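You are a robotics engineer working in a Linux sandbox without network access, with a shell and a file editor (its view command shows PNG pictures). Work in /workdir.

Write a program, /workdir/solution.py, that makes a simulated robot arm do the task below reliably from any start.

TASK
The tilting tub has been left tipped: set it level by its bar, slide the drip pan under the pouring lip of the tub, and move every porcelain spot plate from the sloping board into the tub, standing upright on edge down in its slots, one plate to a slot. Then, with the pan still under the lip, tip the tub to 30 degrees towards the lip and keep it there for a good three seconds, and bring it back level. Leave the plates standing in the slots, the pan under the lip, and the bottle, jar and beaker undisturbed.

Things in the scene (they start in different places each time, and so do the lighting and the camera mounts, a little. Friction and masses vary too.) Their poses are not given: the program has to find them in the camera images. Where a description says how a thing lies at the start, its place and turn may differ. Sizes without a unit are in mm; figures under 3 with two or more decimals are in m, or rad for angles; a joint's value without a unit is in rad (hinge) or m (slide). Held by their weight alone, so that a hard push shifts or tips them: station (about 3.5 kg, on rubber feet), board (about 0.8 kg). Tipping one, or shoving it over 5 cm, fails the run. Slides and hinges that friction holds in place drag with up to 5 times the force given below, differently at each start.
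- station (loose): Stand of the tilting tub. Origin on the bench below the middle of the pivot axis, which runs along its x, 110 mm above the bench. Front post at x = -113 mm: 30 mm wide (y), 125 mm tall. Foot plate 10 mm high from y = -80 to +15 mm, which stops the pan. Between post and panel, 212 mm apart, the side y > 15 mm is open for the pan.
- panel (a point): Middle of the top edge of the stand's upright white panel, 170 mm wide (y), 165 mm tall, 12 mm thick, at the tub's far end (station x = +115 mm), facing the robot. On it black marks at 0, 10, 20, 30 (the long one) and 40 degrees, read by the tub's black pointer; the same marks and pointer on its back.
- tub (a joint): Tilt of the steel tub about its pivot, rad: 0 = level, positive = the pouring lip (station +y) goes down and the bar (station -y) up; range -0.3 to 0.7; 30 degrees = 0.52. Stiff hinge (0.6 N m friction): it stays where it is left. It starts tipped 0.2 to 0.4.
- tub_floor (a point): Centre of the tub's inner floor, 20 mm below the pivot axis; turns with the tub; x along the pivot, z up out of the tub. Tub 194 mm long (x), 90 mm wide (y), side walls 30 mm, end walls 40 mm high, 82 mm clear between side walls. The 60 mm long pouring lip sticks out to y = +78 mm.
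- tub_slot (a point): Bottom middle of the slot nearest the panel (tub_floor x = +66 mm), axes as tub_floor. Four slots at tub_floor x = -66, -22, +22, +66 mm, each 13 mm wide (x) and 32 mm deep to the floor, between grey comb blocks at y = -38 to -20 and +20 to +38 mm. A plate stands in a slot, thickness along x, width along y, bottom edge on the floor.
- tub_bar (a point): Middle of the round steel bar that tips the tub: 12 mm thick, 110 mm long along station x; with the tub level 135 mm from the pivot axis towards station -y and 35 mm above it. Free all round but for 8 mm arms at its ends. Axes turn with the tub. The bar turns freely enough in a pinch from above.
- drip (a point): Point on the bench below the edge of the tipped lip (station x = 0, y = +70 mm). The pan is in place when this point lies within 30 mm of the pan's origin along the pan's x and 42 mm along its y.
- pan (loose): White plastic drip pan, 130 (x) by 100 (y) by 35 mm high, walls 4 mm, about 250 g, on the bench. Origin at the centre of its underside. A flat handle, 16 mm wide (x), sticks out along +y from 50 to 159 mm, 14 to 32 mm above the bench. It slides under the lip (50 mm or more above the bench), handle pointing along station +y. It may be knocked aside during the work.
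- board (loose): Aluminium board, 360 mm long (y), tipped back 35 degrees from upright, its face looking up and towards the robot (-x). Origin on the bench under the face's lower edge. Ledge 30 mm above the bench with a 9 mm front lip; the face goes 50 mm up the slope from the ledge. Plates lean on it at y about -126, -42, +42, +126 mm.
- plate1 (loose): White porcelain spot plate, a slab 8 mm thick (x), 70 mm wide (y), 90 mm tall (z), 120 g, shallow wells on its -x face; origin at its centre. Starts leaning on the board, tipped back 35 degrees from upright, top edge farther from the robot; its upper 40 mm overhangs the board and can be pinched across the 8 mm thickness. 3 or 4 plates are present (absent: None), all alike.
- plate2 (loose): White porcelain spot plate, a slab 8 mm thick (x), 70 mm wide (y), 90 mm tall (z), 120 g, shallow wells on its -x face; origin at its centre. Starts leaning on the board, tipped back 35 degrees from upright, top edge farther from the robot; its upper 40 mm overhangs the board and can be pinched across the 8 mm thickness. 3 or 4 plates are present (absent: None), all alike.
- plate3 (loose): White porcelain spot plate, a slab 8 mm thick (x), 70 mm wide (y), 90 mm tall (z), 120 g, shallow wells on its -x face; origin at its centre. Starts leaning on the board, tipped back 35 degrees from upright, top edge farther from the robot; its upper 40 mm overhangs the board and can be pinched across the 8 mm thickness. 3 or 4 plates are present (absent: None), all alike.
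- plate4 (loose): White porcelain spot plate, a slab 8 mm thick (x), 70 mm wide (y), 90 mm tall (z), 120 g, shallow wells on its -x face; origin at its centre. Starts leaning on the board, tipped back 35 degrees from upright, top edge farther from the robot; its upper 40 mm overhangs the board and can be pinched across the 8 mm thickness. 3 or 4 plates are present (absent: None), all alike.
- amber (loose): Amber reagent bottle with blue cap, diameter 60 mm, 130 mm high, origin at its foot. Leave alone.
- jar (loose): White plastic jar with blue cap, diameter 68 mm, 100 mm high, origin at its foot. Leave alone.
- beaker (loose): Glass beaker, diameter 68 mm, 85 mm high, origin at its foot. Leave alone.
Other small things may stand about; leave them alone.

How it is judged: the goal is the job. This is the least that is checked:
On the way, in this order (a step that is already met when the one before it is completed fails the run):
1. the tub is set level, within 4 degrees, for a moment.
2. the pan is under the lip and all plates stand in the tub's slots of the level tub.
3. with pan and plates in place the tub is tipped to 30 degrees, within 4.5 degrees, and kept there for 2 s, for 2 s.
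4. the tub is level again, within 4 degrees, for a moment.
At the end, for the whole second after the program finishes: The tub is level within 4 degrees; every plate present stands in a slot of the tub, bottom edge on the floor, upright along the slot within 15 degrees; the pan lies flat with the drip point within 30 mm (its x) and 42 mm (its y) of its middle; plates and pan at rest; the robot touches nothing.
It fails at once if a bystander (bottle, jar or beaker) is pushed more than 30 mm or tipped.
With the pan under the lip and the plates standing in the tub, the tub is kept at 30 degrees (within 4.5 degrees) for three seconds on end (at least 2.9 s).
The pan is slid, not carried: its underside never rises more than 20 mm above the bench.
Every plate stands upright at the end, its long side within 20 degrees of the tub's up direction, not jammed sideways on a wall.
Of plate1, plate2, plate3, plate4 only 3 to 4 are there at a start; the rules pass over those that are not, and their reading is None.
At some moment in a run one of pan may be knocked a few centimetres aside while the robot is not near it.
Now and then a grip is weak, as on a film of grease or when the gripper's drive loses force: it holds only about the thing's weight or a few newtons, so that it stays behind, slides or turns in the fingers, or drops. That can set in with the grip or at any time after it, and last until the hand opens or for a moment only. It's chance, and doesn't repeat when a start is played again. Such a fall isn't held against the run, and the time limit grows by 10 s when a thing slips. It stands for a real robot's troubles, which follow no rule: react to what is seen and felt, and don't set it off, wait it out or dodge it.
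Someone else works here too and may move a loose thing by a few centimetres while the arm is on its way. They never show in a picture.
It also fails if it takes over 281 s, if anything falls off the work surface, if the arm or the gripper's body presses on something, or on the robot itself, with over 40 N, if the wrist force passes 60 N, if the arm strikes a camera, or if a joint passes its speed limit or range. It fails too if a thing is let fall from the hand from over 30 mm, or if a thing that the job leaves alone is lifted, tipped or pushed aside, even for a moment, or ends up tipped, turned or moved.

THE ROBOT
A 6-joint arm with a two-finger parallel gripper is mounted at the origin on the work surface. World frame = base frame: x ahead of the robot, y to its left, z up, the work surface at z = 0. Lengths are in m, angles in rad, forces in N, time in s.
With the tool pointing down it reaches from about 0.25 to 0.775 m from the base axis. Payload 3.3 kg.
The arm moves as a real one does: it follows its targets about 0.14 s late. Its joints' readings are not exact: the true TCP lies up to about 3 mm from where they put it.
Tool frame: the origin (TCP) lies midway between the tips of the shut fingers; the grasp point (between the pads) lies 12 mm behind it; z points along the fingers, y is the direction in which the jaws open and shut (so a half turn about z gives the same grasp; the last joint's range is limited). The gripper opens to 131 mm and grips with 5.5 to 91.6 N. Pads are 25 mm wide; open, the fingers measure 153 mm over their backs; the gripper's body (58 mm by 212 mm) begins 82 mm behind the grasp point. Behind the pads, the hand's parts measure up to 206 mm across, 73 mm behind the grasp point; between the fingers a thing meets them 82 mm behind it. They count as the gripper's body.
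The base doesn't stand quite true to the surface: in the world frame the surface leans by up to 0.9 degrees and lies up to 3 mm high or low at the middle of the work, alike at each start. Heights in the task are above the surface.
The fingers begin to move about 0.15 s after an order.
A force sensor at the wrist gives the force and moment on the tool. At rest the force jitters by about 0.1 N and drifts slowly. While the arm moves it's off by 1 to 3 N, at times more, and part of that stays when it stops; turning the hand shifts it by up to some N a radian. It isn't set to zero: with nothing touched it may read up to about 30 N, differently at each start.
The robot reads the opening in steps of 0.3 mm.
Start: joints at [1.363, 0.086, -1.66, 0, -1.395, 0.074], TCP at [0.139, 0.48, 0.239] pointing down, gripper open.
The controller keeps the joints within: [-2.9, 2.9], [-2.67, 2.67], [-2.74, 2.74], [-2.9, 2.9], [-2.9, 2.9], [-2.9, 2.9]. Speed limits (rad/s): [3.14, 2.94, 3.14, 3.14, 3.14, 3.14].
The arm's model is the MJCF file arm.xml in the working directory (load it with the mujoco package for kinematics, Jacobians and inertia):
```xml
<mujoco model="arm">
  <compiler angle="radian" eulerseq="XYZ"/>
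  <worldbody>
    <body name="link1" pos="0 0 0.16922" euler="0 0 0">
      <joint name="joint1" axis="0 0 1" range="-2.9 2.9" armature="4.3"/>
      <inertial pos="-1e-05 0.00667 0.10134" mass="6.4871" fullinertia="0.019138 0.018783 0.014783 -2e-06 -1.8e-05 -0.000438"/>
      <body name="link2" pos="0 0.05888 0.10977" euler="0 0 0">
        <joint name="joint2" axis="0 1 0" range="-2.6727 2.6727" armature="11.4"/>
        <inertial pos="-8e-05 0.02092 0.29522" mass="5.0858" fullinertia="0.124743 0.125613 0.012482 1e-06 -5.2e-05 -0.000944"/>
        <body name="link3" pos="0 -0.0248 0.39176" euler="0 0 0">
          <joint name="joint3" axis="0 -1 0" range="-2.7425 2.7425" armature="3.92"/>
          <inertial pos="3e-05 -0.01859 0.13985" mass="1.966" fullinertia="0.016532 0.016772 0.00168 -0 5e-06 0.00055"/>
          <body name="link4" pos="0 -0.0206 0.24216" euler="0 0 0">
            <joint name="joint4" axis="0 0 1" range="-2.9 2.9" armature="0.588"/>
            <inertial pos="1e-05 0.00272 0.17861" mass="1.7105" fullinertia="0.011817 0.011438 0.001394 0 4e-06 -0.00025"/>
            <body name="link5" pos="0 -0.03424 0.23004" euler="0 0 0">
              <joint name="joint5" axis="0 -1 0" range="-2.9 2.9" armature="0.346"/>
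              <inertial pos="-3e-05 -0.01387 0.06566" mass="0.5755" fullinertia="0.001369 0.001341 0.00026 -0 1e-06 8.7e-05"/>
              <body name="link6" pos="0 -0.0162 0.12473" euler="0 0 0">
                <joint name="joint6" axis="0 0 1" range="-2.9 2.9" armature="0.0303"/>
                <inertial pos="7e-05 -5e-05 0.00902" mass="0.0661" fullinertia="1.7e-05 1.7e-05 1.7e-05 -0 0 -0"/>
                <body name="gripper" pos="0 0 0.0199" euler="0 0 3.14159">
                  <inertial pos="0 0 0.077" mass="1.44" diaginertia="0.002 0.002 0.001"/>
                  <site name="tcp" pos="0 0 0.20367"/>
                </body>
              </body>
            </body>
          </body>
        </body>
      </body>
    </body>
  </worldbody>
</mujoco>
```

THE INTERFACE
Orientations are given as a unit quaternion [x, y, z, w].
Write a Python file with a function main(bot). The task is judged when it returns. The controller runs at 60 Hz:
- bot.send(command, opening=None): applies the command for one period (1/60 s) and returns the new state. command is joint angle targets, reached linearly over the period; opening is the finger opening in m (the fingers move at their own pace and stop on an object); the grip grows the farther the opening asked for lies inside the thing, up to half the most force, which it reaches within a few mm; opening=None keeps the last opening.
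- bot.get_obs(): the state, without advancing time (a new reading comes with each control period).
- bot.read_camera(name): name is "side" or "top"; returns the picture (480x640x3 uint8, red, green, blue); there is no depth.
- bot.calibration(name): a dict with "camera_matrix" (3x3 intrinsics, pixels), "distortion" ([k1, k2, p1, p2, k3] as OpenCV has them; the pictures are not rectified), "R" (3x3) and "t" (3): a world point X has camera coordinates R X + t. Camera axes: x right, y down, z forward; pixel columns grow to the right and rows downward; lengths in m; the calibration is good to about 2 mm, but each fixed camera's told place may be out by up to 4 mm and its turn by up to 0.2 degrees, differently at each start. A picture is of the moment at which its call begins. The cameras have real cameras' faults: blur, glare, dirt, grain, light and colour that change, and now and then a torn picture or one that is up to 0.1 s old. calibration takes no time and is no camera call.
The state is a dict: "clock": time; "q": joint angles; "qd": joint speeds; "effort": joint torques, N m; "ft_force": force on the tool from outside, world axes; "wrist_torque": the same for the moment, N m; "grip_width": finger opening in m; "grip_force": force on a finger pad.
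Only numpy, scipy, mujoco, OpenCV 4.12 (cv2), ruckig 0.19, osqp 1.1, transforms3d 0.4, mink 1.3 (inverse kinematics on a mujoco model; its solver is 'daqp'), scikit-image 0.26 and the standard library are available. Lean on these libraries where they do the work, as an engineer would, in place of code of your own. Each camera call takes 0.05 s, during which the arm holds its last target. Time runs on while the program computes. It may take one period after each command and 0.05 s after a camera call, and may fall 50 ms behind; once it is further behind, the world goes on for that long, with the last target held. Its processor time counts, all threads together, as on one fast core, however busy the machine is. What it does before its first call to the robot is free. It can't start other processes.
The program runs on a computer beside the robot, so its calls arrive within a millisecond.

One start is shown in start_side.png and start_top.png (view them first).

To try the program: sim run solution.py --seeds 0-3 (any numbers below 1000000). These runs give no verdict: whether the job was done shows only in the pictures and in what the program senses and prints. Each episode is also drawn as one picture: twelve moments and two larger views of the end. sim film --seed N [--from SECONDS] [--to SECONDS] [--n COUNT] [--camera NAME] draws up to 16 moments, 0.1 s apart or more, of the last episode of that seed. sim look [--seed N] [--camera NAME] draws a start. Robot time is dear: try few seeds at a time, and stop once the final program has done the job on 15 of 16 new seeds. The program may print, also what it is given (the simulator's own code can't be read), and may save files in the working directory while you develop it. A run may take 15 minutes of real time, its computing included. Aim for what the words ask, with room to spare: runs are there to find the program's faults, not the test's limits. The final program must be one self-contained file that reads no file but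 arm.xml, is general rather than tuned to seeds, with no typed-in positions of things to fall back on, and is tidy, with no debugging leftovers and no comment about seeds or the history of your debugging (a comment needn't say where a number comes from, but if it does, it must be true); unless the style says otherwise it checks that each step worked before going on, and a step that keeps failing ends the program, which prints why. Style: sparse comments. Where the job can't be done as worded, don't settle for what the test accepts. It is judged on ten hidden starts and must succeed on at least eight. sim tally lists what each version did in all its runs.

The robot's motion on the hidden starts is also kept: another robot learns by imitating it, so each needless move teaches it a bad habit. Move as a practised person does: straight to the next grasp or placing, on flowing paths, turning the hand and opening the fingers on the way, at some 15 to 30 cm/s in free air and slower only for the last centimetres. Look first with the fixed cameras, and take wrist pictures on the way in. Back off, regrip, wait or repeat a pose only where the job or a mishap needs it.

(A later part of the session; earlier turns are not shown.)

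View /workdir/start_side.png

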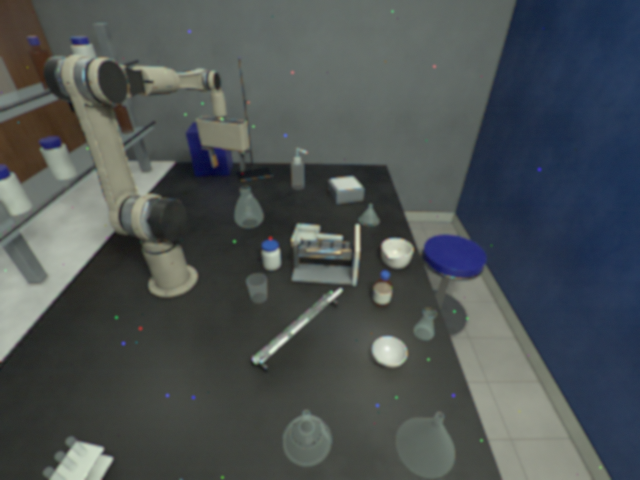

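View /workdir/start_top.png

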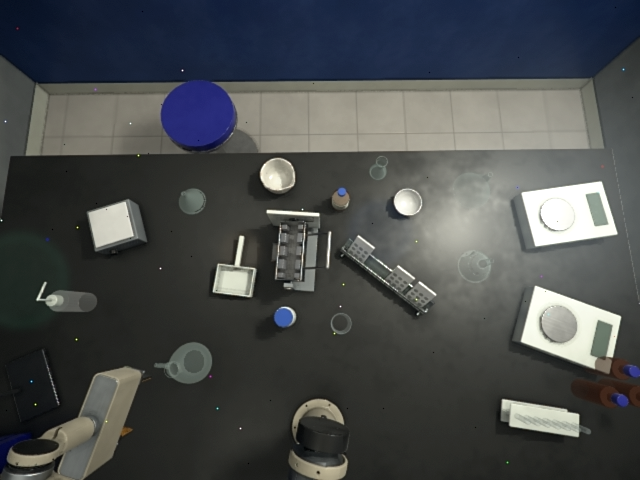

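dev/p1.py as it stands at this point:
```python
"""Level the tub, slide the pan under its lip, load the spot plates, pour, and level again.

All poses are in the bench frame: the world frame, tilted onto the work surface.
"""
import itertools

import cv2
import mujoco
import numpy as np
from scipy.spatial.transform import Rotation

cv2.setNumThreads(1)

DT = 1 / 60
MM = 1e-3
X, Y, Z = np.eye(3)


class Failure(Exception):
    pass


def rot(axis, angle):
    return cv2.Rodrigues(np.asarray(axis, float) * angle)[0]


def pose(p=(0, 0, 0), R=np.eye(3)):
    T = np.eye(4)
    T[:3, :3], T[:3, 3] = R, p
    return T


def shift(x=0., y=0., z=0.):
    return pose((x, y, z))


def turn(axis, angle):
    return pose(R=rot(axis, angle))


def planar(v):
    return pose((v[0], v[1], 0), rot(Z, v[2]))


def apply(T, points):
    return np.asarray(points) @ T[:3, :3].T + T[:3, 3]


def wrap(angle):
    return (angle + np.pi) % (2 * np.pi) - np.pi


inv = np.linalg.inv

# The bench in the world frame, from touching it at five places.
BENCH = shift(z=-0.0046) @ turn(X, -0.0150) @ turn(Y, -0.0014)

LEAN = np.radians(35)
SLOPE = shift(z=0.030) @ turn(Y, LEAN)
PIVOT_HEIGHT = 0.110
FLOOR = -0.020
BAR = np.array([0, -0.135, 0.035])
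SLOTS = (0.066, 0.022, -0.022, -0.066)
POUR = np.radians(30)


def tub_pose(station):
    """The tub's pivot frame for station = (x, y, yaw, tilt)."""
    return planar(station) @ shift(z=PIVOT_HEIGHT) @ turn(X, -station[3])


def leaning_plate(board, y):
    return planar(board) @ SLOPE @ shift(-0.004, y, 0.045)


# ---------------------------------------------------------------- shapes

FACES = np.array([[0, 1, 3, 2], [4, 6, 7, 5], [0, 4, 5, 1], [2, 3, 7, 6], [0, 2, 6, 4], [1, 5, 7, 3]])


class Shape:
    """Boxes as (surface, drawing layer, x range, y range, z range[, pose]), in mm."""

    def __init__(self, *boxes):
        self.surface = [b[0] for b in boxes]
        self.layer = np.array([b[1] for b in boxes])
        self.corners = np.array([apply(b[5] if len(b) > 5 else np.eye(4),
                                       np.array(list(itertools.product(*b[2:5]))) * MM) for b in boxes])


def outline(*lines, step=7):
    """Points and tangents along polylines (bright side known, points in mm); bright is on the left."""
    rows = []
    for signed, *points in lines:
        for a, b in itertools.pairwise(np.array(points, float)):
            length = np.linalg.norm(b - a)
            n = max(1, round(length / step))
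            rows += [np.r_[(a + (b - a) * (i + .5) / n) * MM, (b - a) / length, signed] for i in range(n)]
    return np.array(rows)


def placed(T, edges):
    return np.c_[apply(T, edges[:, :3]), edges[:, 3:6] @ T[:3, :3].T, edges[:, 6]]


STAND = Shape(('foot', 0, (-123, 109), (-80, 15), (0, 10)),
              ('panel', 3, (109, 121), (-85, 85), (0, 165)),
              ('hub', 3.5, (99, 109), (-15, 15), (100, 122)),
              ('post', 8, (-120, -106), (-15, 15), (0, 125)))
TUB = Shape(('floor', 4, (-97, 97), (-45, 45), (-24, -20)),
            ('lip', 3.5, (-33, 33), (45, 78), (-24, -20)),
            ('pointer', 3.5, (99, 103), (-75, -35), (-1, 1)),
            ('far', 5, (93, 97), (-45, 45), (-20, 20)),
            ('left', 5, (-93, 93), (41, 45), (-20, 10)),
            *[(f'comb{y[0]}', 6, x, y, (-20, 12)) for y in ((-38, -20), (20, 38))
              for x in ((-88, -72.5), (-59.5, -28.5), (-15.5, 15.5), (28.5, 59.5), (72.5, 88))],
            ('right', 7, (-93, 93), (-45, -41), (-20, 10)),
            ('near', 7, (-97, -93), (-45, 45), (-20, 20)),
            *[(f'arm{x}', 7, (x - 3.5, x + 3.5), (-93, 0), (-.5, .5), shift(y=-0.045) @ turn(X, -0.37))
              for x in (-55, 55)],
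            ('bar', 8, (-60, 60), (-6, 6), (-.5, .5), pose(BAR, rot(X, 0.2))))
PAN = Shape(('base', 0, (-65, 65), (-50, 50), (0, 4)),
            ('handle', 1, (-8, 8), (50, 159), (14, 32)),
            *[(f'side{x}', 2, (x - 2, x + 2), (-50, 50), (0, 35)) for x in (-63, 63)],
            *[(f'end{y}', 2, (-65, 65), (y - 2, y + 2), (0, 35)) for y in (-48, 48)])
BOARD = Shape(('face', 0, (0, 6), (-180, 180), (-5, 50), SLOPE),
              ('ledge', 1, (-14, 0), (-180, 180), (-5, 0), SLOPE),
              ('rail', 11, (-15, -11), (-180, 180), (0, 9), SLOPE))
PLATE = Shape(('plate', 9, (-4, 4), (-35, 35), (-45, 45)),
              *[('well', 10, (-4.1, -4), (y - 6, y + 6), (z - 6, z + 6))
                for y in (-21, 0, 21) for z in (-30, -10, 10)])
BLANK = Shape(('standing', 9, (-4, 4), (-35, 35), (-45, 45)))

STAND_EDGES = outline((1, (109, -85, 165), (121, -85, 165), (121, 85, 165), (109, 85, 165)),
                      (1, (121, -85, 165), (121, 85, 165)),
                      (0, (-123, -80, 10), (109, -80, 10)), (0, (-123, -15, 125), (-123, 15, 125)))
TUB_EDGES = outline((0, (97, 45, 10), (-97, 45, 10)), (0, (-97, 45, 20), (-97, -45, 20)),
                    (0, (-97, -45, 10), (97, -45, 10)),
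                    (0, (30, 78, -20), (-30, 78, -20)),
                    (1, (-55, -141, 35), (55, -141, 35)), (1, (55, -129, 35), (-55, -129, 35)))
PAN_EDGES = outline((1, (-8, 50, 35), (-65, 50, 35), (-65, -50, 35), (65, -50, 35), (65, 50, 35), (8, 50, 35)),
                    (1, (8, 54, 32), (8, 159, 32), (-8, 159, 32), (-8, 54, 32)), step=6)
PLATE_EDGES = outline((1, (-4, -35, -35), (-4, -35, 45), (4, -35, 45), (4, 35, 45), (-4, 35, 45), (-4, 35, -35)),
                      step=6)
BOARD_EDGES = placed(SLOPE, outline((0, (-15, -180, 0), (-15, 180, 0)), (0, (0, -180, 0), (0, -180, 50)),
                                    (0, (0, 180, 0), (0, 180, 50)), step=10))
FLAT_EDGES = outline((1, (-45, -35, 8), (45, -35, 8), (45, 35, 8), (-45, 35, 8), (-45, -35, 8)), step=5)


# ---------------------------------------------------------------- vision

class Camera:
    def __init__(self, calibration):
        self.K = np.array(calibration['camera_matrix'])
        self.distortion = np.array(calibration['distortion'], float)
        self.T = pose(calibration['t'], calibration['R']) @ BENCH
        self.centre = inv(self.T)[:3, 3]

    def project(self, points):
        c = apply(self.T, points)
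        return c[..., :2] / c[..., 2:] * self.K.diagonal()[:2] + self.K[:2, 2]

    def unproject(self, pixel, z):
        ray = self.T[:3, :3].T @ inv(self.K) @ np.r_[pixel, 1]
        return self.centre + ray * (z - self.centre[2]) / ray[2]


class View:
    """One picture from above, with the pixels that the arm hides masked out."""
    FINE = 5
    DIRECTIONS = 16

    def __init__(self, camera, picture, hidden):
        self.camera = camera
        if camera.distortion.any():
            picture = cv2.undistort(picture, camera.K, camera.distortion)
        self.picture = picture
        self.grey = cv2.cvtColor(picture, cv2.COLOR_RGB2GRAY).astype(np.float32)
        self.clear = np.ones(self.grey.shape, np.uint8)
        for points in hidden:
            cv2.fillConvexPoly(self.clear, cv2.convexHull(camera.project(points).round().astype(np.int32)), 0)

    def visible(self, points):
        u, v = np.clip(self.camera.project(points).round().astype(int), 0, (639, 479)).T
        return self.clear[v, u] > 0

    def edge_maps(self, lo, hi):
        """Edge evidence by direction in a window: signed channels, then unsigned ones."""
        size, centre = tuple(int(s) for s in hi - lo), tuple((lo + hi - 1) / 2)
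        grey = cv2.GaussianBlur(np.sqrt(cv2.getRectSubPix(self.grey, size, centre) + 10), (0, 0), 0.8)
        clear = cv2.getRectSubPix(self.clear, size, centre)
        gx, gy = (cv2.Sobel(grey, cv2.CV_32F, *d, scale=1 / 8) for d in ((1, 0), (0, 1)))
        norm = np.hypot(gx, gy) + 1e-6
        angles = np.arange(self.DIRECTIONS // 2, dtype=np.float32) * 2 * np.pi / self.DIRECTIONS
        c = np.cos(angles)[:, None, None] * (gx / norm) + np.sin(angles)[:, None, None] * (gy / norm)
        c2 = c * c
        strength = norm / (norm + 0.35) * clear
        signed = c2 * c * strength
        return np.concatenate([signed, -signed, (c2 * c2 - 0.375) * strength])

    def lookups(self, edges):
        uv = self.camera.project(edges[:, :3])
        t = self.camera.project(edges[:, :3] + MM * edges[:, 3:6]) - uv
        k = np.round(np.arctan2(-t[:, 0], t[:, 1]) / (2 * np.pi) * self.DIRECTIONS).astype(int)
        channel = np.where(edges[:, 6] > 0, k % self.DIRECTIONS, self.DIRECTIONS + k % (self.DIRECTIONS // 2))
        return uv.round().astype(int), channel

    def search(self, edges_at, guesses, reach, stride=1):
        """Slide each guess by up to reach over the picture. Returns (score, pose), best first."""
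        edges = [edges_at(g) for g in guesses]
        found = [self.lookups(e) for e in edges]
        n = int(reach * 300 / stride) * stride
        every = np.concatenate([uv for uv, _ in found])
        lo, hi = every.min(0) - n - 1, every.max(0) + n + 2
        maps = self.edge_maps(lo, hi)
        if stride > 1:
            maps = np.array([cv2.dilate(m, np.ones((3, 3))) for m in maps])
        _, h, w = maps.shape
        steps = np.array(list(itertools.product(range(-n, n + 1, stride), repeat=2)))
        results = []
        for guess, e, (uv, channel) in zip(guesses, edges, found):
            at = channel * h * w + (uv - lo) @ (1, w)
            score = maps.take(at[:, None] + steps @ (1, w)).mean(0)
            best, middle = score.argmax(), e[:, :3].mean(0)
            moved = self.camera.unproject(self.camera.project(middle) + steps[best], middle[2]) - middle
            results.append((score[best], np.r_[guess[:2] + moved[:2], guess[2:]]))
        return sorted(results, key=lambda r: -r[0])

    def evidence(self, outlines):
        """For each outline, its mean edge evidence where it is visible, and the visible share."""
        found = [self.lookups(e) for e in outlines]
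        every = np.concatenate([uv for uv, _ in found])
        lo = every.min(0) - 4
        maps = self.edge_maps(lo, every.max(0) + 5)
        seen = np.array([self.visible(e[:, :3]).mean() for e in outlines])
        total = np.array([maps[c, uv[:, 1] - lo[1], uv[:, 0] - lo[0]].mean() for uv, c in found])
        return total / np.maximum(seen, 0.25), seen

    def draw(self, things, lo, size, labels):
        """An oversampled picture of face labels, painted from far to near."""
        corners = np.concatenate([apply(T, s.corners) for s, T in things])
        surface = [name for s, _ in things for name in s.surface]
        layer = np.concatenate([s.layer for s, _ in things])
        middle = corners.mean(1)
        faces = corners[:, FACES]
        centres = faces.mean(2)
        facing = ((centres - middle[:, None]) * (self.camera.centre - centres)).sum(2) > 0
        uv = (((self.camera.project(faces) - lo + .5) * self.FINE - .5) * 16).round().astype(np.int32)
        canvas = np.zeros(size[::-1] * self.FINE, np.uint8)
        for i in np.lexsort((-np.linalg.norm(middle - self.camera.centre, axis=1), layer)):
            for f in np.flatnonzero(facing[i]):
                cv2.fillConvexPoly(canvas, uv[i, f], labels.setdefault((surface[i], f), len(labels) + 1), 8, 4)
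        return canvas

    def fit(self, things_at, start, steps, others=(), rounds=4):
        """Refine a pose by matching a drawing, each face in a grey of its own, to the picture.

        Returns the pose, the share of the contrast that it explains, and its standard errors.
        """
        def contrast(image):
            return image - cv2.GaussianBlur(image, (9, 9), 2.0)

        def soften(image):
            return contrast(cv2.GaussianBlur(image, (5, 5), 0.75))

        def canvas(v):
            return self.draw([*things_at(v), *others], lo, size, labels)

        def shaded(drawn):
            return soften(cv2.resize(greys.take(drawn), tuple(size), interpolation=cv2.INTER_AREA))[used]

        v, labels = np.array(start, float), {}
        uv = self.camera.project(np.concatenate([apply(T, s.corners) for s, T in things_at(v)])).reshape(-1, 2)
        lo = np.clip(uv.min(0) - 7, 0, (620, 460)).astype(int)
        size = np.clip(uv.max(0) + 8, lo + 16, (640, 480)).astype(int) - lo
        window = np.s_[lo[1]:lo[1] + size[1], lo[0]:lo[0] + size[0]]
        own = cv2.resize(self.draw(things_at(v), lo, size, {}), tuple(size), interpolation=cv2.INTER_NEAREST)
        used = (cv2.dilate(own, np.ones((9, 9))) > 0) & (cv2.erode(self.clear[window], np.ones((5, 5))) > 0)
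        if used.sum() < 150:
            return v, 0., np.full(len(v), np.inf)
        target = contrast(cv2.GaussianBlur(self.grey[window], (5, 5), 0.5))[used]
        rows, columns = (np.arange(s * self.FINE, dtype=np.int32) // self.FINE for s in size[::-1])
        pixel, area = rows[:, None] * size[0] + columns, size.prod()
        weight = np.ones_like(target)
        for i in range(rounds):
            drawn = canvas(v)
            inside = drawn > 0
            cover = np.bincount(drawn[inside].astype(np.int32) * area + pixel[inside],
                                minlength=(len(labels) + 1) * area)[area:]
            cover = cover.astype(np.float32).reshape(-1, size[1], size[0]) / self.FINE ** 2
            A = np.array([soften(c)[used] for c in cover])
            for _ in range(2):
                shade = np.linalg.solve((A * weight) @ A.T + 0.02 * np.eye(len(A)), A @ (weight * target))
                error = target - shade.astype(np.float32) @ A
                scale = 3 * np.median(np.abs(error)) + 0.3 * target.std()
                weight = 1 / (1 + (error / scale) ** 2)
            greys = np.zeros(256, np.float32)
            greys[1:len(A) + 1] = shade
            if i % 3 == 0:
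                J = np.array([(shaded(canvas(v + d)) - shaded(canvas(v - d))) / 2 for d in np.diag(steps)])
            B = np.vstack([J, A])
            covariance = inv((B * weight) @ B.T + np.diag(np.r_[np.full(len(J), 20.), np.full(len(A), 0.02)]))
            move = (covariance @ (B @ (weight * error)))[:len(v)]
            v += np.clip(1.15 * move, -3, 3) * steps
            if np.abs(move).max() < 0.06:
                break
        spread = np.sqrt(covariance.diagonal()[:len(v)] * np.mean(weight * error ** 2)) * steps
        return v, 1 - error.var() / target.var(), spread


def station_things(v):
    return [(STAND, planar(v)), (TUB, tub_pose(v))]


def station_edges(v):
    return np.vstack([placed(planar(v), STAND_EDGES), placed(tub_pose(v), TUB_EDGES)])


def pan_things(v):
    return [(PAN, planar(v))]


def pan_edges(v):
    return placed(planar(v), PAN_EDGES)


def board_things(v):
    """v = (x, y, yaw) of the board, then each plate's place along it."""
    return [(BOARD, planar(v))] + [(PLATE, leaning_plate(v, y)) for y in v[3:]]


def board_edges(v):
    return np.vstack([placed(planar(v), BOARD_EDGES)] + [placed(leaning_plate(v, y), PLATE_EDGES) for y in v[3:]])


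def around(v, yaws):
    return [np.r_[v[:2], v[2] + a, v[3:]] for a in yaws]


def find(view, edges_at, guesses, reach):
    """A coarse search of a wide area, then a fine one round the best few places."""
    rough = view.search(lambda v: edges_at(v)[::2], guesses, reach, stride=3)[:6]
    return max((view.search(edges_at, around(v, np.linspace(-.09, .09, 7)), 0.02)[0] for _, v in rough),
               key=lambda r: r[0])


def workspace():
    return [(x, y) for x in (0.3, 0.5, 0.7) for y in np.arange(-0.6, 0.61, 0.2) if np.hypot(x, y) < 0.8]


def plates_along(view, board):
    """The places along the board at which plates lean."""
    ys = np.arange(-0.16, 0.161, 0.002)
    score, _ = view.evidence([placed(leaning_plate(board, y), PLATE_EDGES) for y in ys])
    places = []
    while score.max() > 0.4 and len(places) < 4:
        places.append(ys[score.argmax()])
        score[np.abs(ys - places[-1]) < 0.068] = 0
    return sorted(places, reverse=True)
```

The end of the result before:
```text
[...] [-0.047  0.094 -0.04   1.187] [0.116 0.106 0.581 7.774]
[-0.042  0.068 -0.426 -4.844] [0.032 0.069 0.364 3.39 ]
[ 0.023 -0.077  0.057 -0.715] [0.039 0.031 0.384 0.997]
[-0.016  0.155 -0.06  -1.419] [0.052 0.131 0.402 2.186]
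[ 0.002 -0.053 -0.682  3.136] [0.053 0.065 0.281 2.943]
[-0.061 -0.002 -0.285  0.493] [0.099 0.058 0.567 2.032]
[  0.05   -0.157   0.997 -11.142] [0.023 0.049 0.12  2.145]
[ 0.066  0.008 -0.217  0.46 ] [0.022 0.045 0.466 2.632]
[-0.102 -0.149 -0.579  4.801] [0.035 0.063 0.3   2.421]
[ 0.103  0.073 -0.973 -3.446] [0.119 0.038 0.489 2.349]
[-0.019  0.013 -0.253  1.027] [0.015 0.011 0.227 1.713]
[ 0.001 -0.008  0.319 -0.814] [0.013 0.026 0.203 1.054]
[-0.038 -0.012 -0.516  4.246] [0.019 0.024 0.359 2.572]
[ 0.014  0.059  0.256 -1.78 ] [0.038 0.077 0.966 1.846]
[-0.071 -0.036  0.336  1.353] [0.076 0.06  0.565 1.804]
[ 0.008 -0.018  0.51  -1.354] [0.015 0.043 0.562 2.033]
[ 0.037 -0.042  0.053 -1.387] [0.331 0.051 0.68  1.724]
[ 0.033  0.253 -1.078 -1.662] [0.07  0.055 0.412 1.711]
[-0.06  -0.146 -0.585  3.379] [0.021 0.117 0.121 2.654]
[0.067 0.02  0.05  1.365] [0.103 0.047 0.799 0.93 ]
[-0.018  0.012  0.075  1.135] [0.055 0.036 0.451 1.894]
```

```bash
cd /workdir; python - <<'E'
s=open('dev/p1.py').read()
s=s.replace("import itertools\n","import collections\nimport contextlib\nimport itertools\n").replace("from scipy.spatial.transform import Rotation\n","")
s=s.replace('''class Failure(Exception):
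    pass
''','''class Mishap(Exception):
    """A step went wrong, and may be tried again."""


class Contact(Mishap):
    """The hand has met something."""


class Failure(Exception):
    """The job can't go on."""
''')
s=s.replace('''def pose(p=''','''def rotvec(R):
    quaternion, v = np.zeros(4), np.zeros(3)
    mujoco.mju_mat2Quat(quaternion, R.flatten())
    mujoco.mju_quat2Vel(v, quaternion, 1)
    return v


def pose(p=''')
open('dev/p1.py','w').write(s)
E
cat > dev/p2.py <<'E'


def bottles(view):
    """The feet of the blue-capped jar and bottle."""
    r, g, b = cv2.blur(view.picture, (3, 3)).astype(np.float32).transpose(2, 0, 1)
    _, _, stats, centres = cv2.connectedComponentsWithStats((b - r > 0.3 * b + 12).astype(np.uint8))
    feet = [view.camera.unproject(c, 0.1)[:2] for c, s in zip(centres, stats) if 25 < s[cv2.CC_STAT_AREA] < 600]
    return [p for p in feet if p[0] > 0.15 and np.hypot(*p) < 0.85]


# ---------------------------------------------------------------- paths

def grid(*axes):
    return np.array(list(itertools.product(*axes)), float)


FINGERS = grid((-.012, .012), (-.02, 0, .02), (0, -.02, -.04, -.065))
PALM = grid((-.029, .029), np.linspace(-.106, .106, 9), (-.085, -.13, -.18))
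HAND = np.vstack([FINGERS, PALM])
PLATE_POINTS = grid((-.004, .004), (-.035, 0, .035), (-.045, -.02, .01, .045))
PAN_POINTS = np.vstack([grid(np.linspace(-.065, .065, 7), (-.05, .05), (.005,)),
                        grid((-.065, .065), (-.025, 0, .025), (.005,)), grid((0,), (.08, .12, .16), (.02,))])
DOWN = pose(R=np.array([[0., 1, 0], [1, 0, 0], [0, 0, -1]]))  # pointing down, jaws along x
ACROSS = turn(Z, -np.pi / 2) @ DOWN  # pointing down, jaws along y


def block(T, *ranges):
    lo, hi = np.array(ranges).T * MM
    return inv(T @ pose((lo + hi) / 2)), (hi - lo) / 2


def clearance(path, points, blocks):
    """At each pose of the path, the least distance from the points it carries to the blocks."""
    path = np.asarray(path)
    p = points @ path[:, :3, :3].transpose(0, 2, 1) + path[:, None, :3, 3]
    least = np.full(len(path), np.inf)
    for T, half in blocks:
        d = np.maximum(np.abs(apply(T, p)) - half, 0)
        least = np.minimum(least, (d * d).sum(2).min(1))
    return np.sqrt(least)


def ease(s, begin, end):
    u = np.clip((s - begin) / (end - begin), 0, 1)
    return u * u * (3 - 2 * u)


def bezier(s, *points):
    return np.array([(1 - s) ** 3, 3 * s * (1 - s) ** 2, 3 * s * s * (1 - s), s ** 3]).T @ np.array(points)


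def line(A, B, about=(0, 0, 0)):
    """Poses from A to B, the point `about` of the hand going straight."""
    a, b, w = apply(A, about), apply(B, about), rotvec(B[:3, :3] @ A[:3, :3].T)
    n = 2 + int(np.linalg.norm(b - a) / 0.005 + np.linalg.norm(w) / 0.05)
    return [pose(a + s * (b - a), rot(w, s) @ A[:3, :3]) @ pose(-np.array(about)) for s in np.linspace(0, 1, n)[1:]]


def arch(A, B, points, blocks):
    """The lowest smooth path from A to B that keeps the carried points clear."""
    a, b, w = A[:3, 3], B[:3, 3], rotvec(B[:3, :3] @ A[:3, :3].T)
    span = np.linalg.norm((b - a)[:2])
    s = np.linspace(0, 1, 30)
    path = np.array([pose(R=rot(w, u) @ A[:3, :3]) for u in ease(s, 0.1, 0.9)])
    lowest = (points @ path[:, 2, :3].T).min(0)
    for top in max(a[2], b[2]) + np.arange(0, 0.2, 0.025) + 0.08 * span:
        path[:, :3, 3] = p = bezier(s, a, np.r_[a[:2], top], np.r_[b[:2], top], b)
        gap = clearance(path, points, blocks)
        from_a, from_b = (np.linalg.norm((p - end)[:, :2], axis=1) for end in (a, b))
        wanted = np.minimum(0.025, np.minimum(0.7 * gap[0] + 0.15 * from_a, 0.7 * gap[-1] + 0.15 * from_b))
        over_glassware = (p[:, 2] + lowest > 0.115) | (np.minimum(from_a, from_b) < 0.05)
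        if np.all(gap >= wanted) and over_glassware.all():
            break
    return path[1:]


# ---------------------------------------------------------------- the arm

class Arm:
    """Follows paths through a smoothing filter, so that one move flows into the next."""
    SMOOTHING = np.hanning(20)[1:-1] / np.hanning(20).sum()
    BALL = np.vstack([grid(*[(-.6, .6)] * 3), np.eye(3) * 1.05, np.eye(3) * -1.05])

    def __init__(self, bot):
        self.bot = bot
        self.model = mujoco.MjModel.from_xml_path('arm.xml')
        self.data = mujoco.MjData(self.model)
        self.state = bot.get_obs()
        self.q = self.state['q'].copy()
        self.opening = self.state['grip_width']
        self.speed = 0.
        self.queue = collections.deque([self.q] * len(self.SMOOTHING), len(self.SMOOTHING))
        self.history = collections.deque([self.state], 24)
        self.zero = self.raw_force(1)
        self.watchers = []

    def forward(self, q):
        self.data.qpos[:] = q
        mujoco.mj_kinematics(self.model, self.data)
        return inv(BENCH) @ pose(self.data.site_xpos[0], self.data.site_xmat[0].reshape(3, 3))

    def inverse(self, T, q):
        goal, q, J = BENCH @ T, q.copy(), np.zeros((6, 6))
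        for _ in range(30):
            now = BENCH @ self.forward(q)
            error = np.r_[goal[:3, 3] - now[:3, 3], rotvec(goal[:3, :3] @ now[:3, :3].T)]
            if np.abs(error).max() < 1e-5:
                break
            mujoco.mj_comPos(self.model, self.data)
            mujoco.mj_jacSite(self.model, self.data, J[:3], J[3:], 0)
            q += np.clip(J.T @ np.linalg.solve(J @ J.T + 1e-5 * np.eye(6), error), -.3, .3)
        if np.abs(error).max() > 1e-3 or np.any(np.abs(q) > self.model.jnt_range[:, 1] - 0.03):
            raise Mishap('the pose is out of reach')
        return q

    @staticmethod
    def stretch(T):
        """The distance from shoulder to wrist: 0.864 m with a straight elbow."""
        return np.linalg.norm(apply(BENCH @ T, (0, 0, -0.3483)) - (0, 0, 0.279))

    @property
    def aim(self):
        return self.forward(self.q)

    @property
    def here(self):
        return self.forward(self.state['q'])

    @property
    def width(self):
        return self.state['grip_width']

    def raw_force(self, n):
        return BENCH[:3, :3].T @ np.mean([s['ft_force'] for s in list(self.history)[-n:]], 0)

    def tare(self):
        self.zero = self.raw_force(8)

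    @property
    def force(self):
        return self.raw_force(2) - self.zero

    def hulls(self):
        """Convex sets of points that enclose the arm, now and a moment ago."""
        sets = []
        for state in (self.state, self.history[-min(7, len(self.history))]):
            hand = self.forward(state['q'])
            link = [inv(BENCH) @ pose(p, R.reshape(3, 3)) for p, R in zip(self.data.xpos, self.data.xmat)]
            capsules = ((2, (0, .02, 0), (0, .02, .39), .06), (3, (0, -.03, 0), (0, .1, 0), .062),
                        (3, (0, -.02, 0), (0, -.02, .25), .052), (4, (0, .01, 0), (0, .01, .23), .036),
                        (5, (0, -.02, 0), (0, .085, 0), .048), (5, (0, -.016, 0), (0, -.016, .15), .038))
            sets.append([apply(link[i], np.vstack([a + r * self.BALL, b + r * self.BALL])) for i, a, b, r in capsules]
                        + [apply(hand, grid((-.034, .034), (-.11, .11), (-.088, -.2))),
                           apply(hand, grid((-.014, .014), np.array((-1, 1)) * (self.width / 2 + .014), (0, -.09)))])
        return [np.vstack(pair) for pair in zip(*sets)]

    @contextlib.contextmanager
    def watching(self, check):
        self.watchers.append(check)
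        try:
            yield
        finally:
            self.watchers.remove(check)

    def feeling(self, limit):
        """Within this block, a sudden force over the limit stops the arm and raises Contact."""
        def check():
            before = np.median([s['ft_force'] for s in self.history], 0)
            if np.linalg.norm(self.state['ft_force'] - before) > limit:
                self.halt()
                raise Contact('the hand met something')
        return self.watching(check)

    def tick(self):
        self.queue.append(self.q)
        self.state = self.bot.send(self.SMOOTHING @ np.array(self.queue), self.opening)
        self.history.append(self.state)
        for check in self.watchers:
            check()

    def wait(self, seconds):
        self.speed = 0.
        for _ in range(round(seconds / DT)):
            self.tick()

    def settle(self):
        self.wait(0.42)

    def jump(self, q):
        self.q, self.speed = q, 0.
        self.queue.extend([q] * len(self.queue))

    def halt(self):
        self.jump(self.state['q'].copy())

    def nudge(self, step):
        """One unsmoothed period of force-guided motion."""
        self.jump(self.inverse(pose(step) @ self.aim, self.q))
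        self.tick()

    def follow(self, path, speed, end=0.03, acceleration=0.8):
        path = np.array([self.aim, *path])
        qs = [self.q]
        for T in path[1:]:
            qs.append(self.inverse(T, qs[-1]))
        qs = np.array(qs)
        lengths = np.linalg.norm(np.diff(path[:, :3, 3], axis=0), axis=1)
        along = np.cumsum(lengths) - lengths / 2
        speeds = np.minimum(speed, np.sqrt(np.minimum(max(self.speed, 0.02) ** 2 + 2 * acceleration * along,
                                                      end ** 2 + 2 * acceleration * (lengths.sum() - along))))
        turning = (np.abs(np.diff(qs, axis=0)) / (1.2, 1.2, 1.4, 1.6, 1.6, 1.9)).max(1)
        times = np.r_[0, np.cumsum(np.maximum(lengths / speeds, turning) + 1e-6)]
        for t in np.linspace(0, times[-1], max(1, round(times[-1] / DT)) + 1)[1:]:
            self.q = np.array([np.interp(t, times, joint) for joint in qs.T])
            self.tick()
        self.speed = min(end, speeds[-1])

    def move(self, T, speed, end=0.03, about=(0, 0, 0)):
        self.follow(line(self.aim, T, about), speed, end)

    def pinch(self, thickness, squeeze, give):
        """Close on a thing, giving way along the jaws so that it isn't pushed aside."""
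        self.tare()
        jaws, held = self.aim[:3, 1], 0
        for _ in range(150):
            push = self.force @ jaws
            push -= np.clip(push, -0.7, 0.7)
            pace = 0.05 if self.opening > thickness + 0.008 else 0.025
            self.opening = max(thickness - squeeze, self.opening - DT * pace / (1 + abs(push) / 2))
            self.nudge(jaws * np.clip(give * push, -0.012, 0.012) * DT)
            held = held + 1 if self.opening <= thickness - squeeze else 0
            if held > 13 and abs(push) < 1.5:
                break
        if self.state['grip_force'] < 1 or abs(self.width - thickness) > 0.0035:
            raise Mishap(f'the fingers closed to {self.width / MM:.0f} mm, not {thickness / MM:.0f} mm')

    def holding(self, name):
        """Within this block, losing the thing in the fingers raises a Mishap."""
        width = self.width

        def check():
            if self.width < width - 0.0006 and self.state['grip_force'] < 0.5:
                raise Mishap(f'the {name} slipped out of the fingers')
        return self.watching(check)

    def release(self, opening):
        self.opening, width = opening, self.width
        for _ in range(40):
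            self.wait(DT)
            if self.width > min(width + 0.003, opening - 0.001):
                break


# ---------------------------------------------------------------- the job

STATION_STEPS = np.array([.0015, .0015, .012, .025])
PAN_STEPS = np.array([.0015, .0015, .015])
PAN_GOAL = np.array([0, 0.080, 0])
FREE_SPEED = 0.28


def board_steps(board):
    return np.r_[.0015, .0015, .008, np.full(len(board) - 3, .0015)]


def bar_position(station, tilt):
    return apply(tub_pose(np.r_[station[:3], tilt]), BAR)


def slot_pose(station, x):
    """The pose of a plate that stands in the slot at x."""
    return tub_pose(station) @ shift(x, 0, FLOOR + 0.045)


class Job:
    def __init__(self, bot):
        self.bot = bot
        self.arm = Arm(bot)
        self.camera = Camera(bot.calibration('top'))
        self.station = self.pan = self.board = None
        self.bottles = []
        self.filled = []
        self.pan_left = None
        self.poured = False

    # Looking

    def look(self, pictures=1):
        hidden = self.arm.hulls()
        frames = [self.bot.read_camera('top') for _ in range(pictures)]
        return View(self.camera, np.sort(frames, 0)[pictures // 2] if pictures > 1 else frames[0], hidden)

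    def survey(self):
        view = self.look(3)
        facing = [np.array([x, y, np.arctan2(y, x) + a]) for x, y in workspace() for a in np.arange(-.64, .65, .08)]
        score, station = find(view, station_edges, [np.r_[v, 0.3] for v in facing], 0.11)
        tilts = [np.r_[station[:3], t] for t in np.arange(0.15, 0.46, 0.05)]
        station = view.search(station_edges, tilts, 0.01)[0][1]
        self.station, match, _ = view.fit(station_things, station, STATION_STEPS, rounds=7)
        if score < 0.3 or match < 0.4:
            raise Mishap('the station is not to be seen')
        beside = [np.r_[apply(planar(station), (x, y, 0))[:2], a]
                  for x in (-.1, .1) for y in (.15, .35) for a in np.arange(0, 2 * np.pi, .12)]
        score, pan = find(view, pan_edges, beside, 0.11)
        if score < 0.35:
            raise Mishap('the pan is not to be seen')
        self.pan = view.fit(pan_things, pan, PAN_STEPS, station_things(self.station))[0]
        _, board = find(view, board_edges, [np.r_[v, .126, .042, -.042, -.126] for v in facing], 0.11)
        board = np.r_[board[:3], plates_along(view, board)]
        if len(board) < 6:
            raise Mishap('fewer than three plates are to be seen')
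        self.board = view.fit(board_things, board, board_steps(board))[0]
        self.bottles = bottles(view)

    @staticmethod
    def displaced(view, edges_at, v):
        """The thing's rough new pose if the picture shows that it has been moved."""
        seen = view.visible(edges_at(v)[:, :3]).mean()
        if seen < 0.15:
            return None
        staying = view.search(edges_at, [v], 0.004)[0][0]
        score, found = view.search(edges_at, around(v, np.arange(-.24, .25, .04)), 0.055)[0]
        return found if score > 1.15 * staying + 0.01 and score > 0.3 * seen else None

    def standing_things(self):
        return [(BLANK, slot_pose(self.station, x)) for x in self.filled]

    def fit_station(self, view, start):
        def things(v):
            return station_things(v) + [(BLANK, slot_pose(v, x)) for x in self.filled]
        return view.fit(things, start, STATION_STEPS, pan_things(self.pan))

    def check_station(self, view):
        found = self.displaced(view, station_edges, self.station)
        if found is not None:
            fitted, match, _ = self.fit_station(view, found)
            if match > 0.4:
                self.station = np.r_[fitted[:3], self.station[3]]
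                print('the station has been moved', self.station, match)  # DEV
                return True
        return False

    def check_pan(self, view):
        found = self.displaced(view, pan_edges, self.pan)
        if found is not None:
            self.pan = view.fit(pan_things, found, PAN_STEPS, station_things(self.station))[0]
            self.pan_left = None
            print('the pan has been moved', self.pan)  # DEV
        return found is not None

    def check_board(self, view):
        found = self.displaced(view, board_edges, self.board)
        if found is not None:
            self.board = view.fit(board_things, found, board_steps(found))[0]
            print('the board has been moved', self.board)  # DEV
        return found is not None

    def measure_station(self, view):
        """Refine the station's pose, if little of it is hidden. Returns the tilt that is seen."""
        self.check_station(view)
        if view.visible(station_edges(self.station)[:, :3]).mean() > 0.7:
            fitted, match, _ = self.fit_station(view, self.station)
            print('  station', (fitted - self.station) * 1000, match)  # DEV
            if match > 0.4:
                self.station[:3] = fitted[:3]
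                return fitted[3]
        return None

    def correct_camera(self, offset):
        """Shift all that is seen by offset, to agree with what the arm has felt."""
        print('  camera offset', offset * 1000)  # DEV
        self.camera.T = self.camera.T @ shift(*-offset)
        self.camera.centre[:2] += offset
        for v in (self.station, self.pan, self.board, *self.bottles):
            v[:2] += offset

    def register(self, view):
        """Where the hand left the pan, against where it is seen, gives the camera's error."""
        if self.pan_left is None or view.visible(pan_edges(self.pan)[:, :3]).mean() < 0.8:
            return
        (point, before, after), self.pan_left = self.pan_left, None
        seen = view.fit(pan_things, self.pan, PAN_STEPS, station_things(self.station))[0]
        miss = (apply(planar(seen), point) - apply(planar(self.pan), point))[:2]
        # The pinch centred the pan across the jaws; along the pads the camera's error was carried along.
        M = np.outer(after, before) - np.eye(2)
        offset = np.linalg.solve(M.T @ M + 0.02 * np.eye(2), M.T @ miss)
        print('  pan miss', miss * 1000, seen[2] - self.pan[2])  # DEV
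        self.pan = seen
        if np.linalg.norm(offset) < 0.011:
            self.correct_camera(offset)

    # Moving

    def fixtures(self):
        S, T = planar(self.station), tub_pose(self.station)
        return [block(S, (109, 121), (-85, 85), (0, 165)), block(S, (-126, -103), (-15, 15), (0, 125)),
                block(S, (-123, 109), (-80, 15), (0, 10)), block(T, (-97, 97), (-45, 45), (-24, 13)),
                block(T, (-33, 33), (45, 78), (-24, -10)), block(T, (-60, 60), (-141, -45), (0, 41)),
                *[block(shift(*p), (-35, 35), (-35, 35), (0, 100)) for p in self.bottles],
                *[block(slot_pose(self.station, x), (-8, 8), (-41, 41), (-45, 45)) for x in self.filled]]

    def travel(self, T, carried=None, end=0.07):
        blocks = self.fixtures() + [block(leaning_plate(self.board, y), (-4, 4), (-35, 35), (-45, 45))
                                    for y in self.board[3:]]
        points = HAND if carried is None else np.vstack([HAND, apply(carried, PLATE_POINTS)])
        with self.arm.feeling(14):
            self.arm.follow(arch(self.arm.aim, T, points, blocks), FREE_SPEED, end)

    def approach(self, target, moved, carried=None):
        """Go to target(), looking on the way in, and follow if the thing has been moved."""
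        for _ in range(4):
            self.travel(target(), carried)
            self.arm.wait(0.1)
            if not moved(self.look()):
                return
        raise Mishap('the thing keeps moving')

    def back_off(self):
        arm = self.arm
        arm.release(max(arm.opening, arm.width + 0.012))
        arm.move(arm.aim @ shift(z=-0.02), 0.08, 0.08)
        arm.move(shift(z=0.04) @ arm.aim, 0.15)

    def stand_clear(self):
        """Move the arm out of the camera's way and look."""
        self.travel(pose(apply(planar(self.station), (-0.07, -0.25, 0.25)), rot(Z, self.station[2] - 0.9)) @ DOWN,
                    end=0.02)
        self.arm.settle()
        return self.look()

    def attempt(self, name, step, tries=3):
        for _ in range(tries):
            try:
                return step()
            except Mishap as mishap:
                why = mishap
                print(f'{name}: {why}')
                if self.board is not None:
                    self.back_off()
        raise Failure(f'{name}: {why}')

    # The tub

    def press_level(self):
        """Press the bar down with the shut fingertips until it is at its level height."""
        arm = self.arm

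        def tip(tilt, above=0.):
            return pose(bar_position(self.station, tilt) + (0.006 + above) * Z, rot(Z, self.station[2])) @ DOWN

        arm.opening = 0.
        self.approach(lambda: tip(self.station[3], 0.025), self.check_station)
        arm.tare()
        pushes = []

        def note():
            pushes.append(arm.force[2])
            if np.linalg.norm(arm.force) > 35:
                arm.halt()
                raise Contact('the bar is stuck')

        with arm.watching(note):
            arm.move(tip(self.station[3], 0.005), 0.07, 0.04)
            arm.follow([tip(t) for t in np.linspace(self.station[3], 0, 12)], 0.045, 0.01, 0.15)
            arm.settle()
        print('  press', np.round(pushes[::6], 1), (arm.here - tip(0))[:3, 3] * 1000)  # DEV
        if np.median(pushes[-35:-20]) < 2:
            raise Mishap('the fingers missed the bar')
        self.station[3] = 0.
        arm.move(tip(0, 0.015), 0.1, 0.1)

    def tilt_felt(self):
        """The tilt that the pinched bar's place across the jaws gives, however it has slid in them."""
        y = apply(inv(planar(self.station)), self.arm.here[:3, 3])[1]
        return np.arccos(min(1., -y / np.hypot(*BAR[1:]))) - np.arctan2(BAR[2], -BAR[1])

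    def grip_bar(self):
        arm = self.arm

        def hand(above):
            return pose(bar_position(self.station, self.station[3]) + above * Z, rot(Z, self.station[2])) @ ACROSS

        arm.opening = 0.036
        self.approach(lambda: hand(0.025), self.check_station)
        with arm.feeling(7):
            arm.move(hand(-0.015), 0.07, 0.02)
            arm.opening = 0.026
            arm.settle()
        arm.pinch(0.012, 0.006, 0.001)
        across = planar(self.station)[:3, 1]
        self.correct_camera(across[:2] * (across @ (arm.here - hand(0))[:3, 3]))

    def swing(self, remaining):
        """Move the pinched bar round the pivot, giving way along its arms, until remaining() is used up."""
        arm, S, speed = self.arm, planar(self.station)[:3, :3], 0.
        with arm.holding('bar'):
            for _ in range(420):
                radial = S @ rot(X, -self.station[3]) @ BAR / np.linalg.norm(BAR)
                tangent = np.cross(radial, S[:, 0])
                left, strain = remaining(), arm.force @ radial
                if abs(left) < 0.008:
                    return
                if np.linalg.norm(arm.force) > 42:
                    raise Mishap('the tub is stuck')
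                wanted = np.clip(0.3 * left, -0.05, 0.05) * max(0., 1 - abs(strain) / 15)
                speed += np.clip(wanted - speed, -0.15 * DT, 0.15 * DT)
                arm.nudge((tangent * speed + radial * 0.0004 * strain) * DT)
                self.station[3] = self.tilt_felt()
        raise Mishap('the tub did not follow the hand')

    def pour(self):
        arm = self.arm
        self.grip_bar()
        if not self.poured:
            self.swing(lambda: POUR - self.tilt_felt())
            arm.wait(3.2)
            view = self.look()
            print('  pour', self.tilt_felt(), arm.force, (arm.here[:3, 3] - bar_position(self.station, self.tilt_felt())) * 1000, self.fit_station(view, self.station))  # DEV
            self.poured = True
        level = arm.here[2, 3] + (bar_position(self.station, 0) - bar_position(self.station, self.station[3]))[2]
        self.swing(lambda: (level - arm.here[2, 3]) / 0.135)
        arm.wait(0.1)
        print('  back', self.tilt_felt(), arm.force)  # DEV
        self.station[3] = 0.
        arm.release(0.036)
        arm.move(shift(z=0.035) @ arm.aim, 0.15, 0.15)

    # The pan

    def pan_offset(self):
        return np.r_[apply(inv(planar(self.station)), np.r_[self.pan[:2], 0])[:2], wrap(self.pan[2] - self.station[2])]

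    def pan_in_place(self):
        x, y, yaw = self.pan_offset()
        drip = rot(Z, -yaw) @ (-x, 0.070 - y, 0)
        return abs(drip[0]) < 0.020 and abs(drip[1]) < 0.030 and abs(yaw) < 0.3

    def plan_slide(self):
        """A grasp and a path that keep pan and hand clear: by the handle, or by a wall if that is hemmed in."""
        start, S, blocks = self.pan_offset(), planar(self.station), self.fixtures()
        s, span = np.linspace(0, 1, 24), np.linalg.norm(start[:2] - PAN_GOAL[:2])
        routes = []
        for out, back, late in itertools.product((0, .04, .09), (.25 * span, .06, .1), (0, .3)):
            xy = bezier(s, start[:2], start[:2] - (0.3 * start[0], -out), PAN_GOAL[:2] + (0, back), PAN_GOAL[:2])
            routes.append((np.linalg.norm(np.diff(xy, axis=0), axis=1).sum() + 0.01 * late,
                           np.c_[xy, start[2] * (1 - ease(s, late, 0.85))]))
        grasps = [(shift(0, 0.115, 0.014) @ DOWN, 0.016),
                  *[(shift(x, 0.025, 0.018) @ turn(X, -0.25) @ DOWN, 0.004) for x in (-0.063, 0.063)]]
        paths, best = [], (-np.inf,)
        for _, route in sorted(routes, key=lambda r: r[0]):
            path = S @ np.array([planar(v) for v in route])
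            gap = clearance(path, PAN_POINTS, blocks)
            paths.append(((gap - np.minimum(0.02, np.minimum(gap[0] + 0.02 * s, gap[-1] + 0.03 * (1 - s)))).min(), path))
            if paths[-1][0] > -0.002:
                break
        path = max(paths, key=lambda p: p[0])[1]
        for grasp, thickness in grasps:
            descent = [shift(z=z) @ path[0] for z in (0.03, 0.06, 0.09)]
            room = clearance(np.array([*descent, *path]) @ grasp, HAND, blocks).min()
            best = max(best, (min(room, 0.018), grasp, thickness), key=lambda b: b[0])
        print('  slide', start, best[0], best[2], max(p[0] for p in paths), len(paths))  # DEV
        if best[0] < 0.004:
            raise Mishap('there is no room to take hold of the pan')
        return best[1], best[2], path

    def slide_pan(self):
        arm = self.arm
        grasp = thickness = path = None

        def above():
            nonlocal grasp, thickness, path
            grasp, thickness, path = self.plan_slide()
            arm.opening = thickness + 0.026
            return shift(z=0.045) @ path[0] @ grasp

        self.approach(above, lambda view: self.check_pan(view) | self.check_station(view))
        with arm.feeling(7):
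            arm.move(path[0] @ grasp, 0.08, 0.02)
            arm.opening = thickness + 0.016
            arm.settle()
        arm.pinch(thickness, 0.002, 0)
        with arm.holding('pan'), arm.feeling(22):
            arm.follow(path[1:] @ grasp, 0.15, 0.02, 0.4)
            arm.settle()
        self.pan = np.r_[path[-1][:2, 3], self.station[2]]
        self.pan_left = grasp[:3, 3], path[0][:2, 1], path[-1][:2, 1]
        arm.release(thickness + 0.02)
        arm.move(shift(z=0.035) @ arm.aim, 0.15, 0.15)

    # The plates

    def plate_grasp(self, plate):
        """The hand in the plate's frame, swung in the plate's plane only if the reach needs it."""
        def grasp(roll):
            return shift(z=0.027 + 0.008 * abs(roll)) @ turn(X, roll) @ shift(z=-0.012) @ DOWN

        def strain(roll):
            return max(self.arm.stretch(plate @ shift(z=0.016) @ grasp(roll)), 0.84) + 0.005 * abs(roll)

        return grasp(min(np.arange(-0.6, 0.61, 0.1), key=strain))

    def pick_plate(self):
        arm = self.arm
        plate = grasp = None

        def above():
            nonlocal plate, grasp
            plate = leaning_plate(self.board, self.board[3])
            grasp = self.plate_grasp(plate)
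            return plate @ shift(z=0.045) @ turn(Y, -0.2) @ shift(z=0.012) @ pose(R=grasp[:3, :3])

        def moved(view):
            registering = self.pan_left is not None
            if registering:
                self.check_pan(view)
                self.register(view)
            return self.check_board(view)

        arm.opening = 0.032
        self.approach(above, moved)
        plate = leaning_plate(self.board, self.board[3])
        with arm.feeling(6):
            arm.move(plate @ shift(x=-0.001) @ grasp, 0.08, 0.02)
            arm.settle()
        arm.opening = 0.018
        arm.wait(DT)
        self.measure_station(self.look())
        arm.pinch(0.008, 0.002, 0.001)
        plate = arm.aim @ inv(grasp)
        print('  plate', apply(inv(leaning_plate(self.board, self.board[3])), plate[:3, 3]) * 1000, arm.state['grip_force'], arm.width, arm.force)  # DEV
        foot = apply(inv(grasp), (0, 0, -0.045))
        with arm.holding('plate'), arm.feeling(14):
            arm.move(plate @ shift(-0.001, 0, 0.016) @ grasp, 0.07, 0.07)
            arm.move(plate @ shift(-0.006, 0, 0.0) @ turn(Y, -0.25) @ shift(z=0.045) @ grasp, 0.15, 0.15, foot)
        self.board = np.delete(self.board, 3)
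        return grasp

    def insert_plate(self, grasp, x):
        arm = self.arm

        def hand(height, aside=0.):
            return slot_pose(self.station, x + aside) @ shift(z=height) @ grasp

        def height():
            return (arm.here - hand(0))[2, 3]

        with arm.holding('plate'):
            self.approach(lambda: hand(0.055), self.check_station, inv(grasp))
            lift = 0.037
            for aside in (0, .0035, -.0035, .007, -.007):
                try:
                    with arm.feeling(4):
                        arm.move(hand(lift, aside), 0.05, 0.02)
                        arm.move(hand(0.027, aside), 0.018, 0.018)
                        arm.move(hand(0.005, aside), 0.05, 0.015)
                        arm.move(hand(-0.006, aside), 0.012, 0.012)
                        arm.settle()
                except Contact:
                    pass
                print('  insert', aside, height() * 1000, arm.force)  # DEV
                if height() < 0.024:
                    break
                lift = height() + 0.004
                arm.move(hand(lift, aside), 0.04)
            else:
                raise Failure('the plate does not go into its slot')
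        if aside:
            self.correct_camera(aside * planar(self.station)[:2, 0])
        self.filled.append(x)
        arm.release(0.02)
        arm.move(shift(z=0.038) @ arm.aim, 0.15, 0.15)

    def load_plate(self):
        grasp = self.pick_plate()
        self.insert_plate(grasp, [x for x in SLOTS[::-1] if x not in self.filled][0])

    def run(self):
        self.attempt('looking at the bench', self.survey)
        print(self.station, self.pan, self.board, self.bottles)  # DEV
        self.attempt('levelling the tub', self.press_level)
        self.attempt('sliding the pan', self.slide_pan)
        while len(self.board) > 3:
            self.attempt('loading a plate', self.load_plate)
        self.attempt('pouring', self.pour)
        view = self.stand_clear()
        print(self.measure_station(view), self.check_pan(view), self.pan_offset())


def main(bot):
    try:
        Job(bot).run()
    except Failure as failure:
        print(f'Stopped, {failure}.')
E
cat > dev/tail.py <<'E'


import pickle, time, traceback, builtins
np.set_printoptions(precision=3, suppress=True, linewidth=200)
_main = main
class Rec:
    def __init__(s, bot): s.b = bot; s.L = []; s.I = []; s.P = []
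    def send(s, q, o=None):
        r = s.b.send(q, o); s.L.append(dict(r, cmd=np.array(q), o=o)); return r
    def get_obs(s): return s.b.get_obs()
    def calibration(s, n): return s.b.calibration(n)
    def read_camera(s, n):
        i = s.b.read_camera(n); s.I.append((len(s.L), n, i)); return i
def main(bot):
    r = Rec(bot)
    global print
    def print(*a):
        t = r.L[-1]['clock'] if r.L else 0
        r.P.append((t, a)); builtins.print(f'{t:6.2f}', *a)
    try: _main(r)
    except Exception: builtins.print(traceback.format_exc())
    f = f'data/run_{time.time():.2f}.pkl'; builtins.print(f)
    pickle.dump((r.L, r.I, r.P, bot.calibration('top'), bot.calibration('side')), open(f, 'wb'))
E
cat > dev/mk.sh <<'E'
cd /workdir; cat dev/p1.py dev/p2.py > dev/sol.py; cat dev/sol.py dev/tail.py > dev/try.py; grep -v '# DEV' dev/sol.py > solution.py
E
sh dev/mk.sh; sim run dev/try.py --seeds 0
```

```text
seed 0: ran (49.9 s, 0.53 s of it while the program computed)
  peaks (forces smoothed over 0.04 s; joint_speed as a share of its limit): {'wrist_N': 30.97, 'joint_speed': 0.6}; upsets: ['pan knocked at 48.3 s']
  printed:
      0.00 [ 0.576  0.143 -0.15   0.372] [0.421 0.325 4.55 ] [ 0.445 -0.243 -0.719  0.127  0.04  -0.041 -0.124] [array([ 0.752, -0.057]), array([0.384, 0.124])]
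      5.25   press [-0.5 -1.2 -0.3 -0.  -0.7 -0.7 -0.4  2.8  7.5  7.8  8.2  7.9  8.1  8.2  8.4  8.9  8.4  8.5  8.2  7.9  8.4] [-0.127 -1.754  1.355]
      5.43   slide [-0.181  0.157 -1.583] 0.018 0.004 0.0 1
     13.93   pan miss [4.485 3.931] -0.009401867851616813
     13.93   camera offset [-4.762 -7.294]
     14.98   station [-0.181  0.415  0.868 22.488] 0.7057034
     15.85   plate [-3.272 -0.     0.   ] 45.65374553203583 0.007905 [-0.726  1.492  0.456]
     19.97   insert 0 2.0645922185997256 [-1.627  1.336  5.024]
     23.33   station [ 0.18  -0.015 -0.228 22.09 ] 0.69745433
     24.32   plate [-2.451  0.     0.   ] 45.76544165611267 0.007905 [-1.156  1.154 -0.167]
     28.70   insert 0 1.5061090064654448 [-1.322  1.35   4.541]
     32.28   station [ 0.324  0.1    0.054 12.602] 0.6944467
     33.40   plate [-2.049  0.     0.   ] 45.77705204486847 0.007905 [-1.373  1.274  0.19 ]
     38.07   insert 0 1.2586904763868811 [-2.199  1.293  3.952]
     41.95   station [ 0.272  0.08  -0.719 11.372] 0.68919337
     43.07   plate [-2.04 -0.    0.  ] 45.77509939670563 0.007905 [-1.297  1.505 -0.022]
     47.08   insert 0 32.13437353539181 [-1.797 -0.094  3.218]
     47.68   insert 0.0035 33.32660645413588 [-0.967  1.161  2.103]
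     47.80   insert -0.0035 33.236411586078624 [-1.106  1.778  7.057]
     48.10   insert 0.007 33.40462554257412 [-0.798  0.99   1.679]
     48.25   insert -0.007 33.483515907781424 [-1.096  0.452 -0.878]
     48.50 Stopped, the plate does not go into its slot.
    data/run_1799218558.97.pkl
seed 0 drawn, picture: /workdir/pics/film_27_0.png
1 run
```

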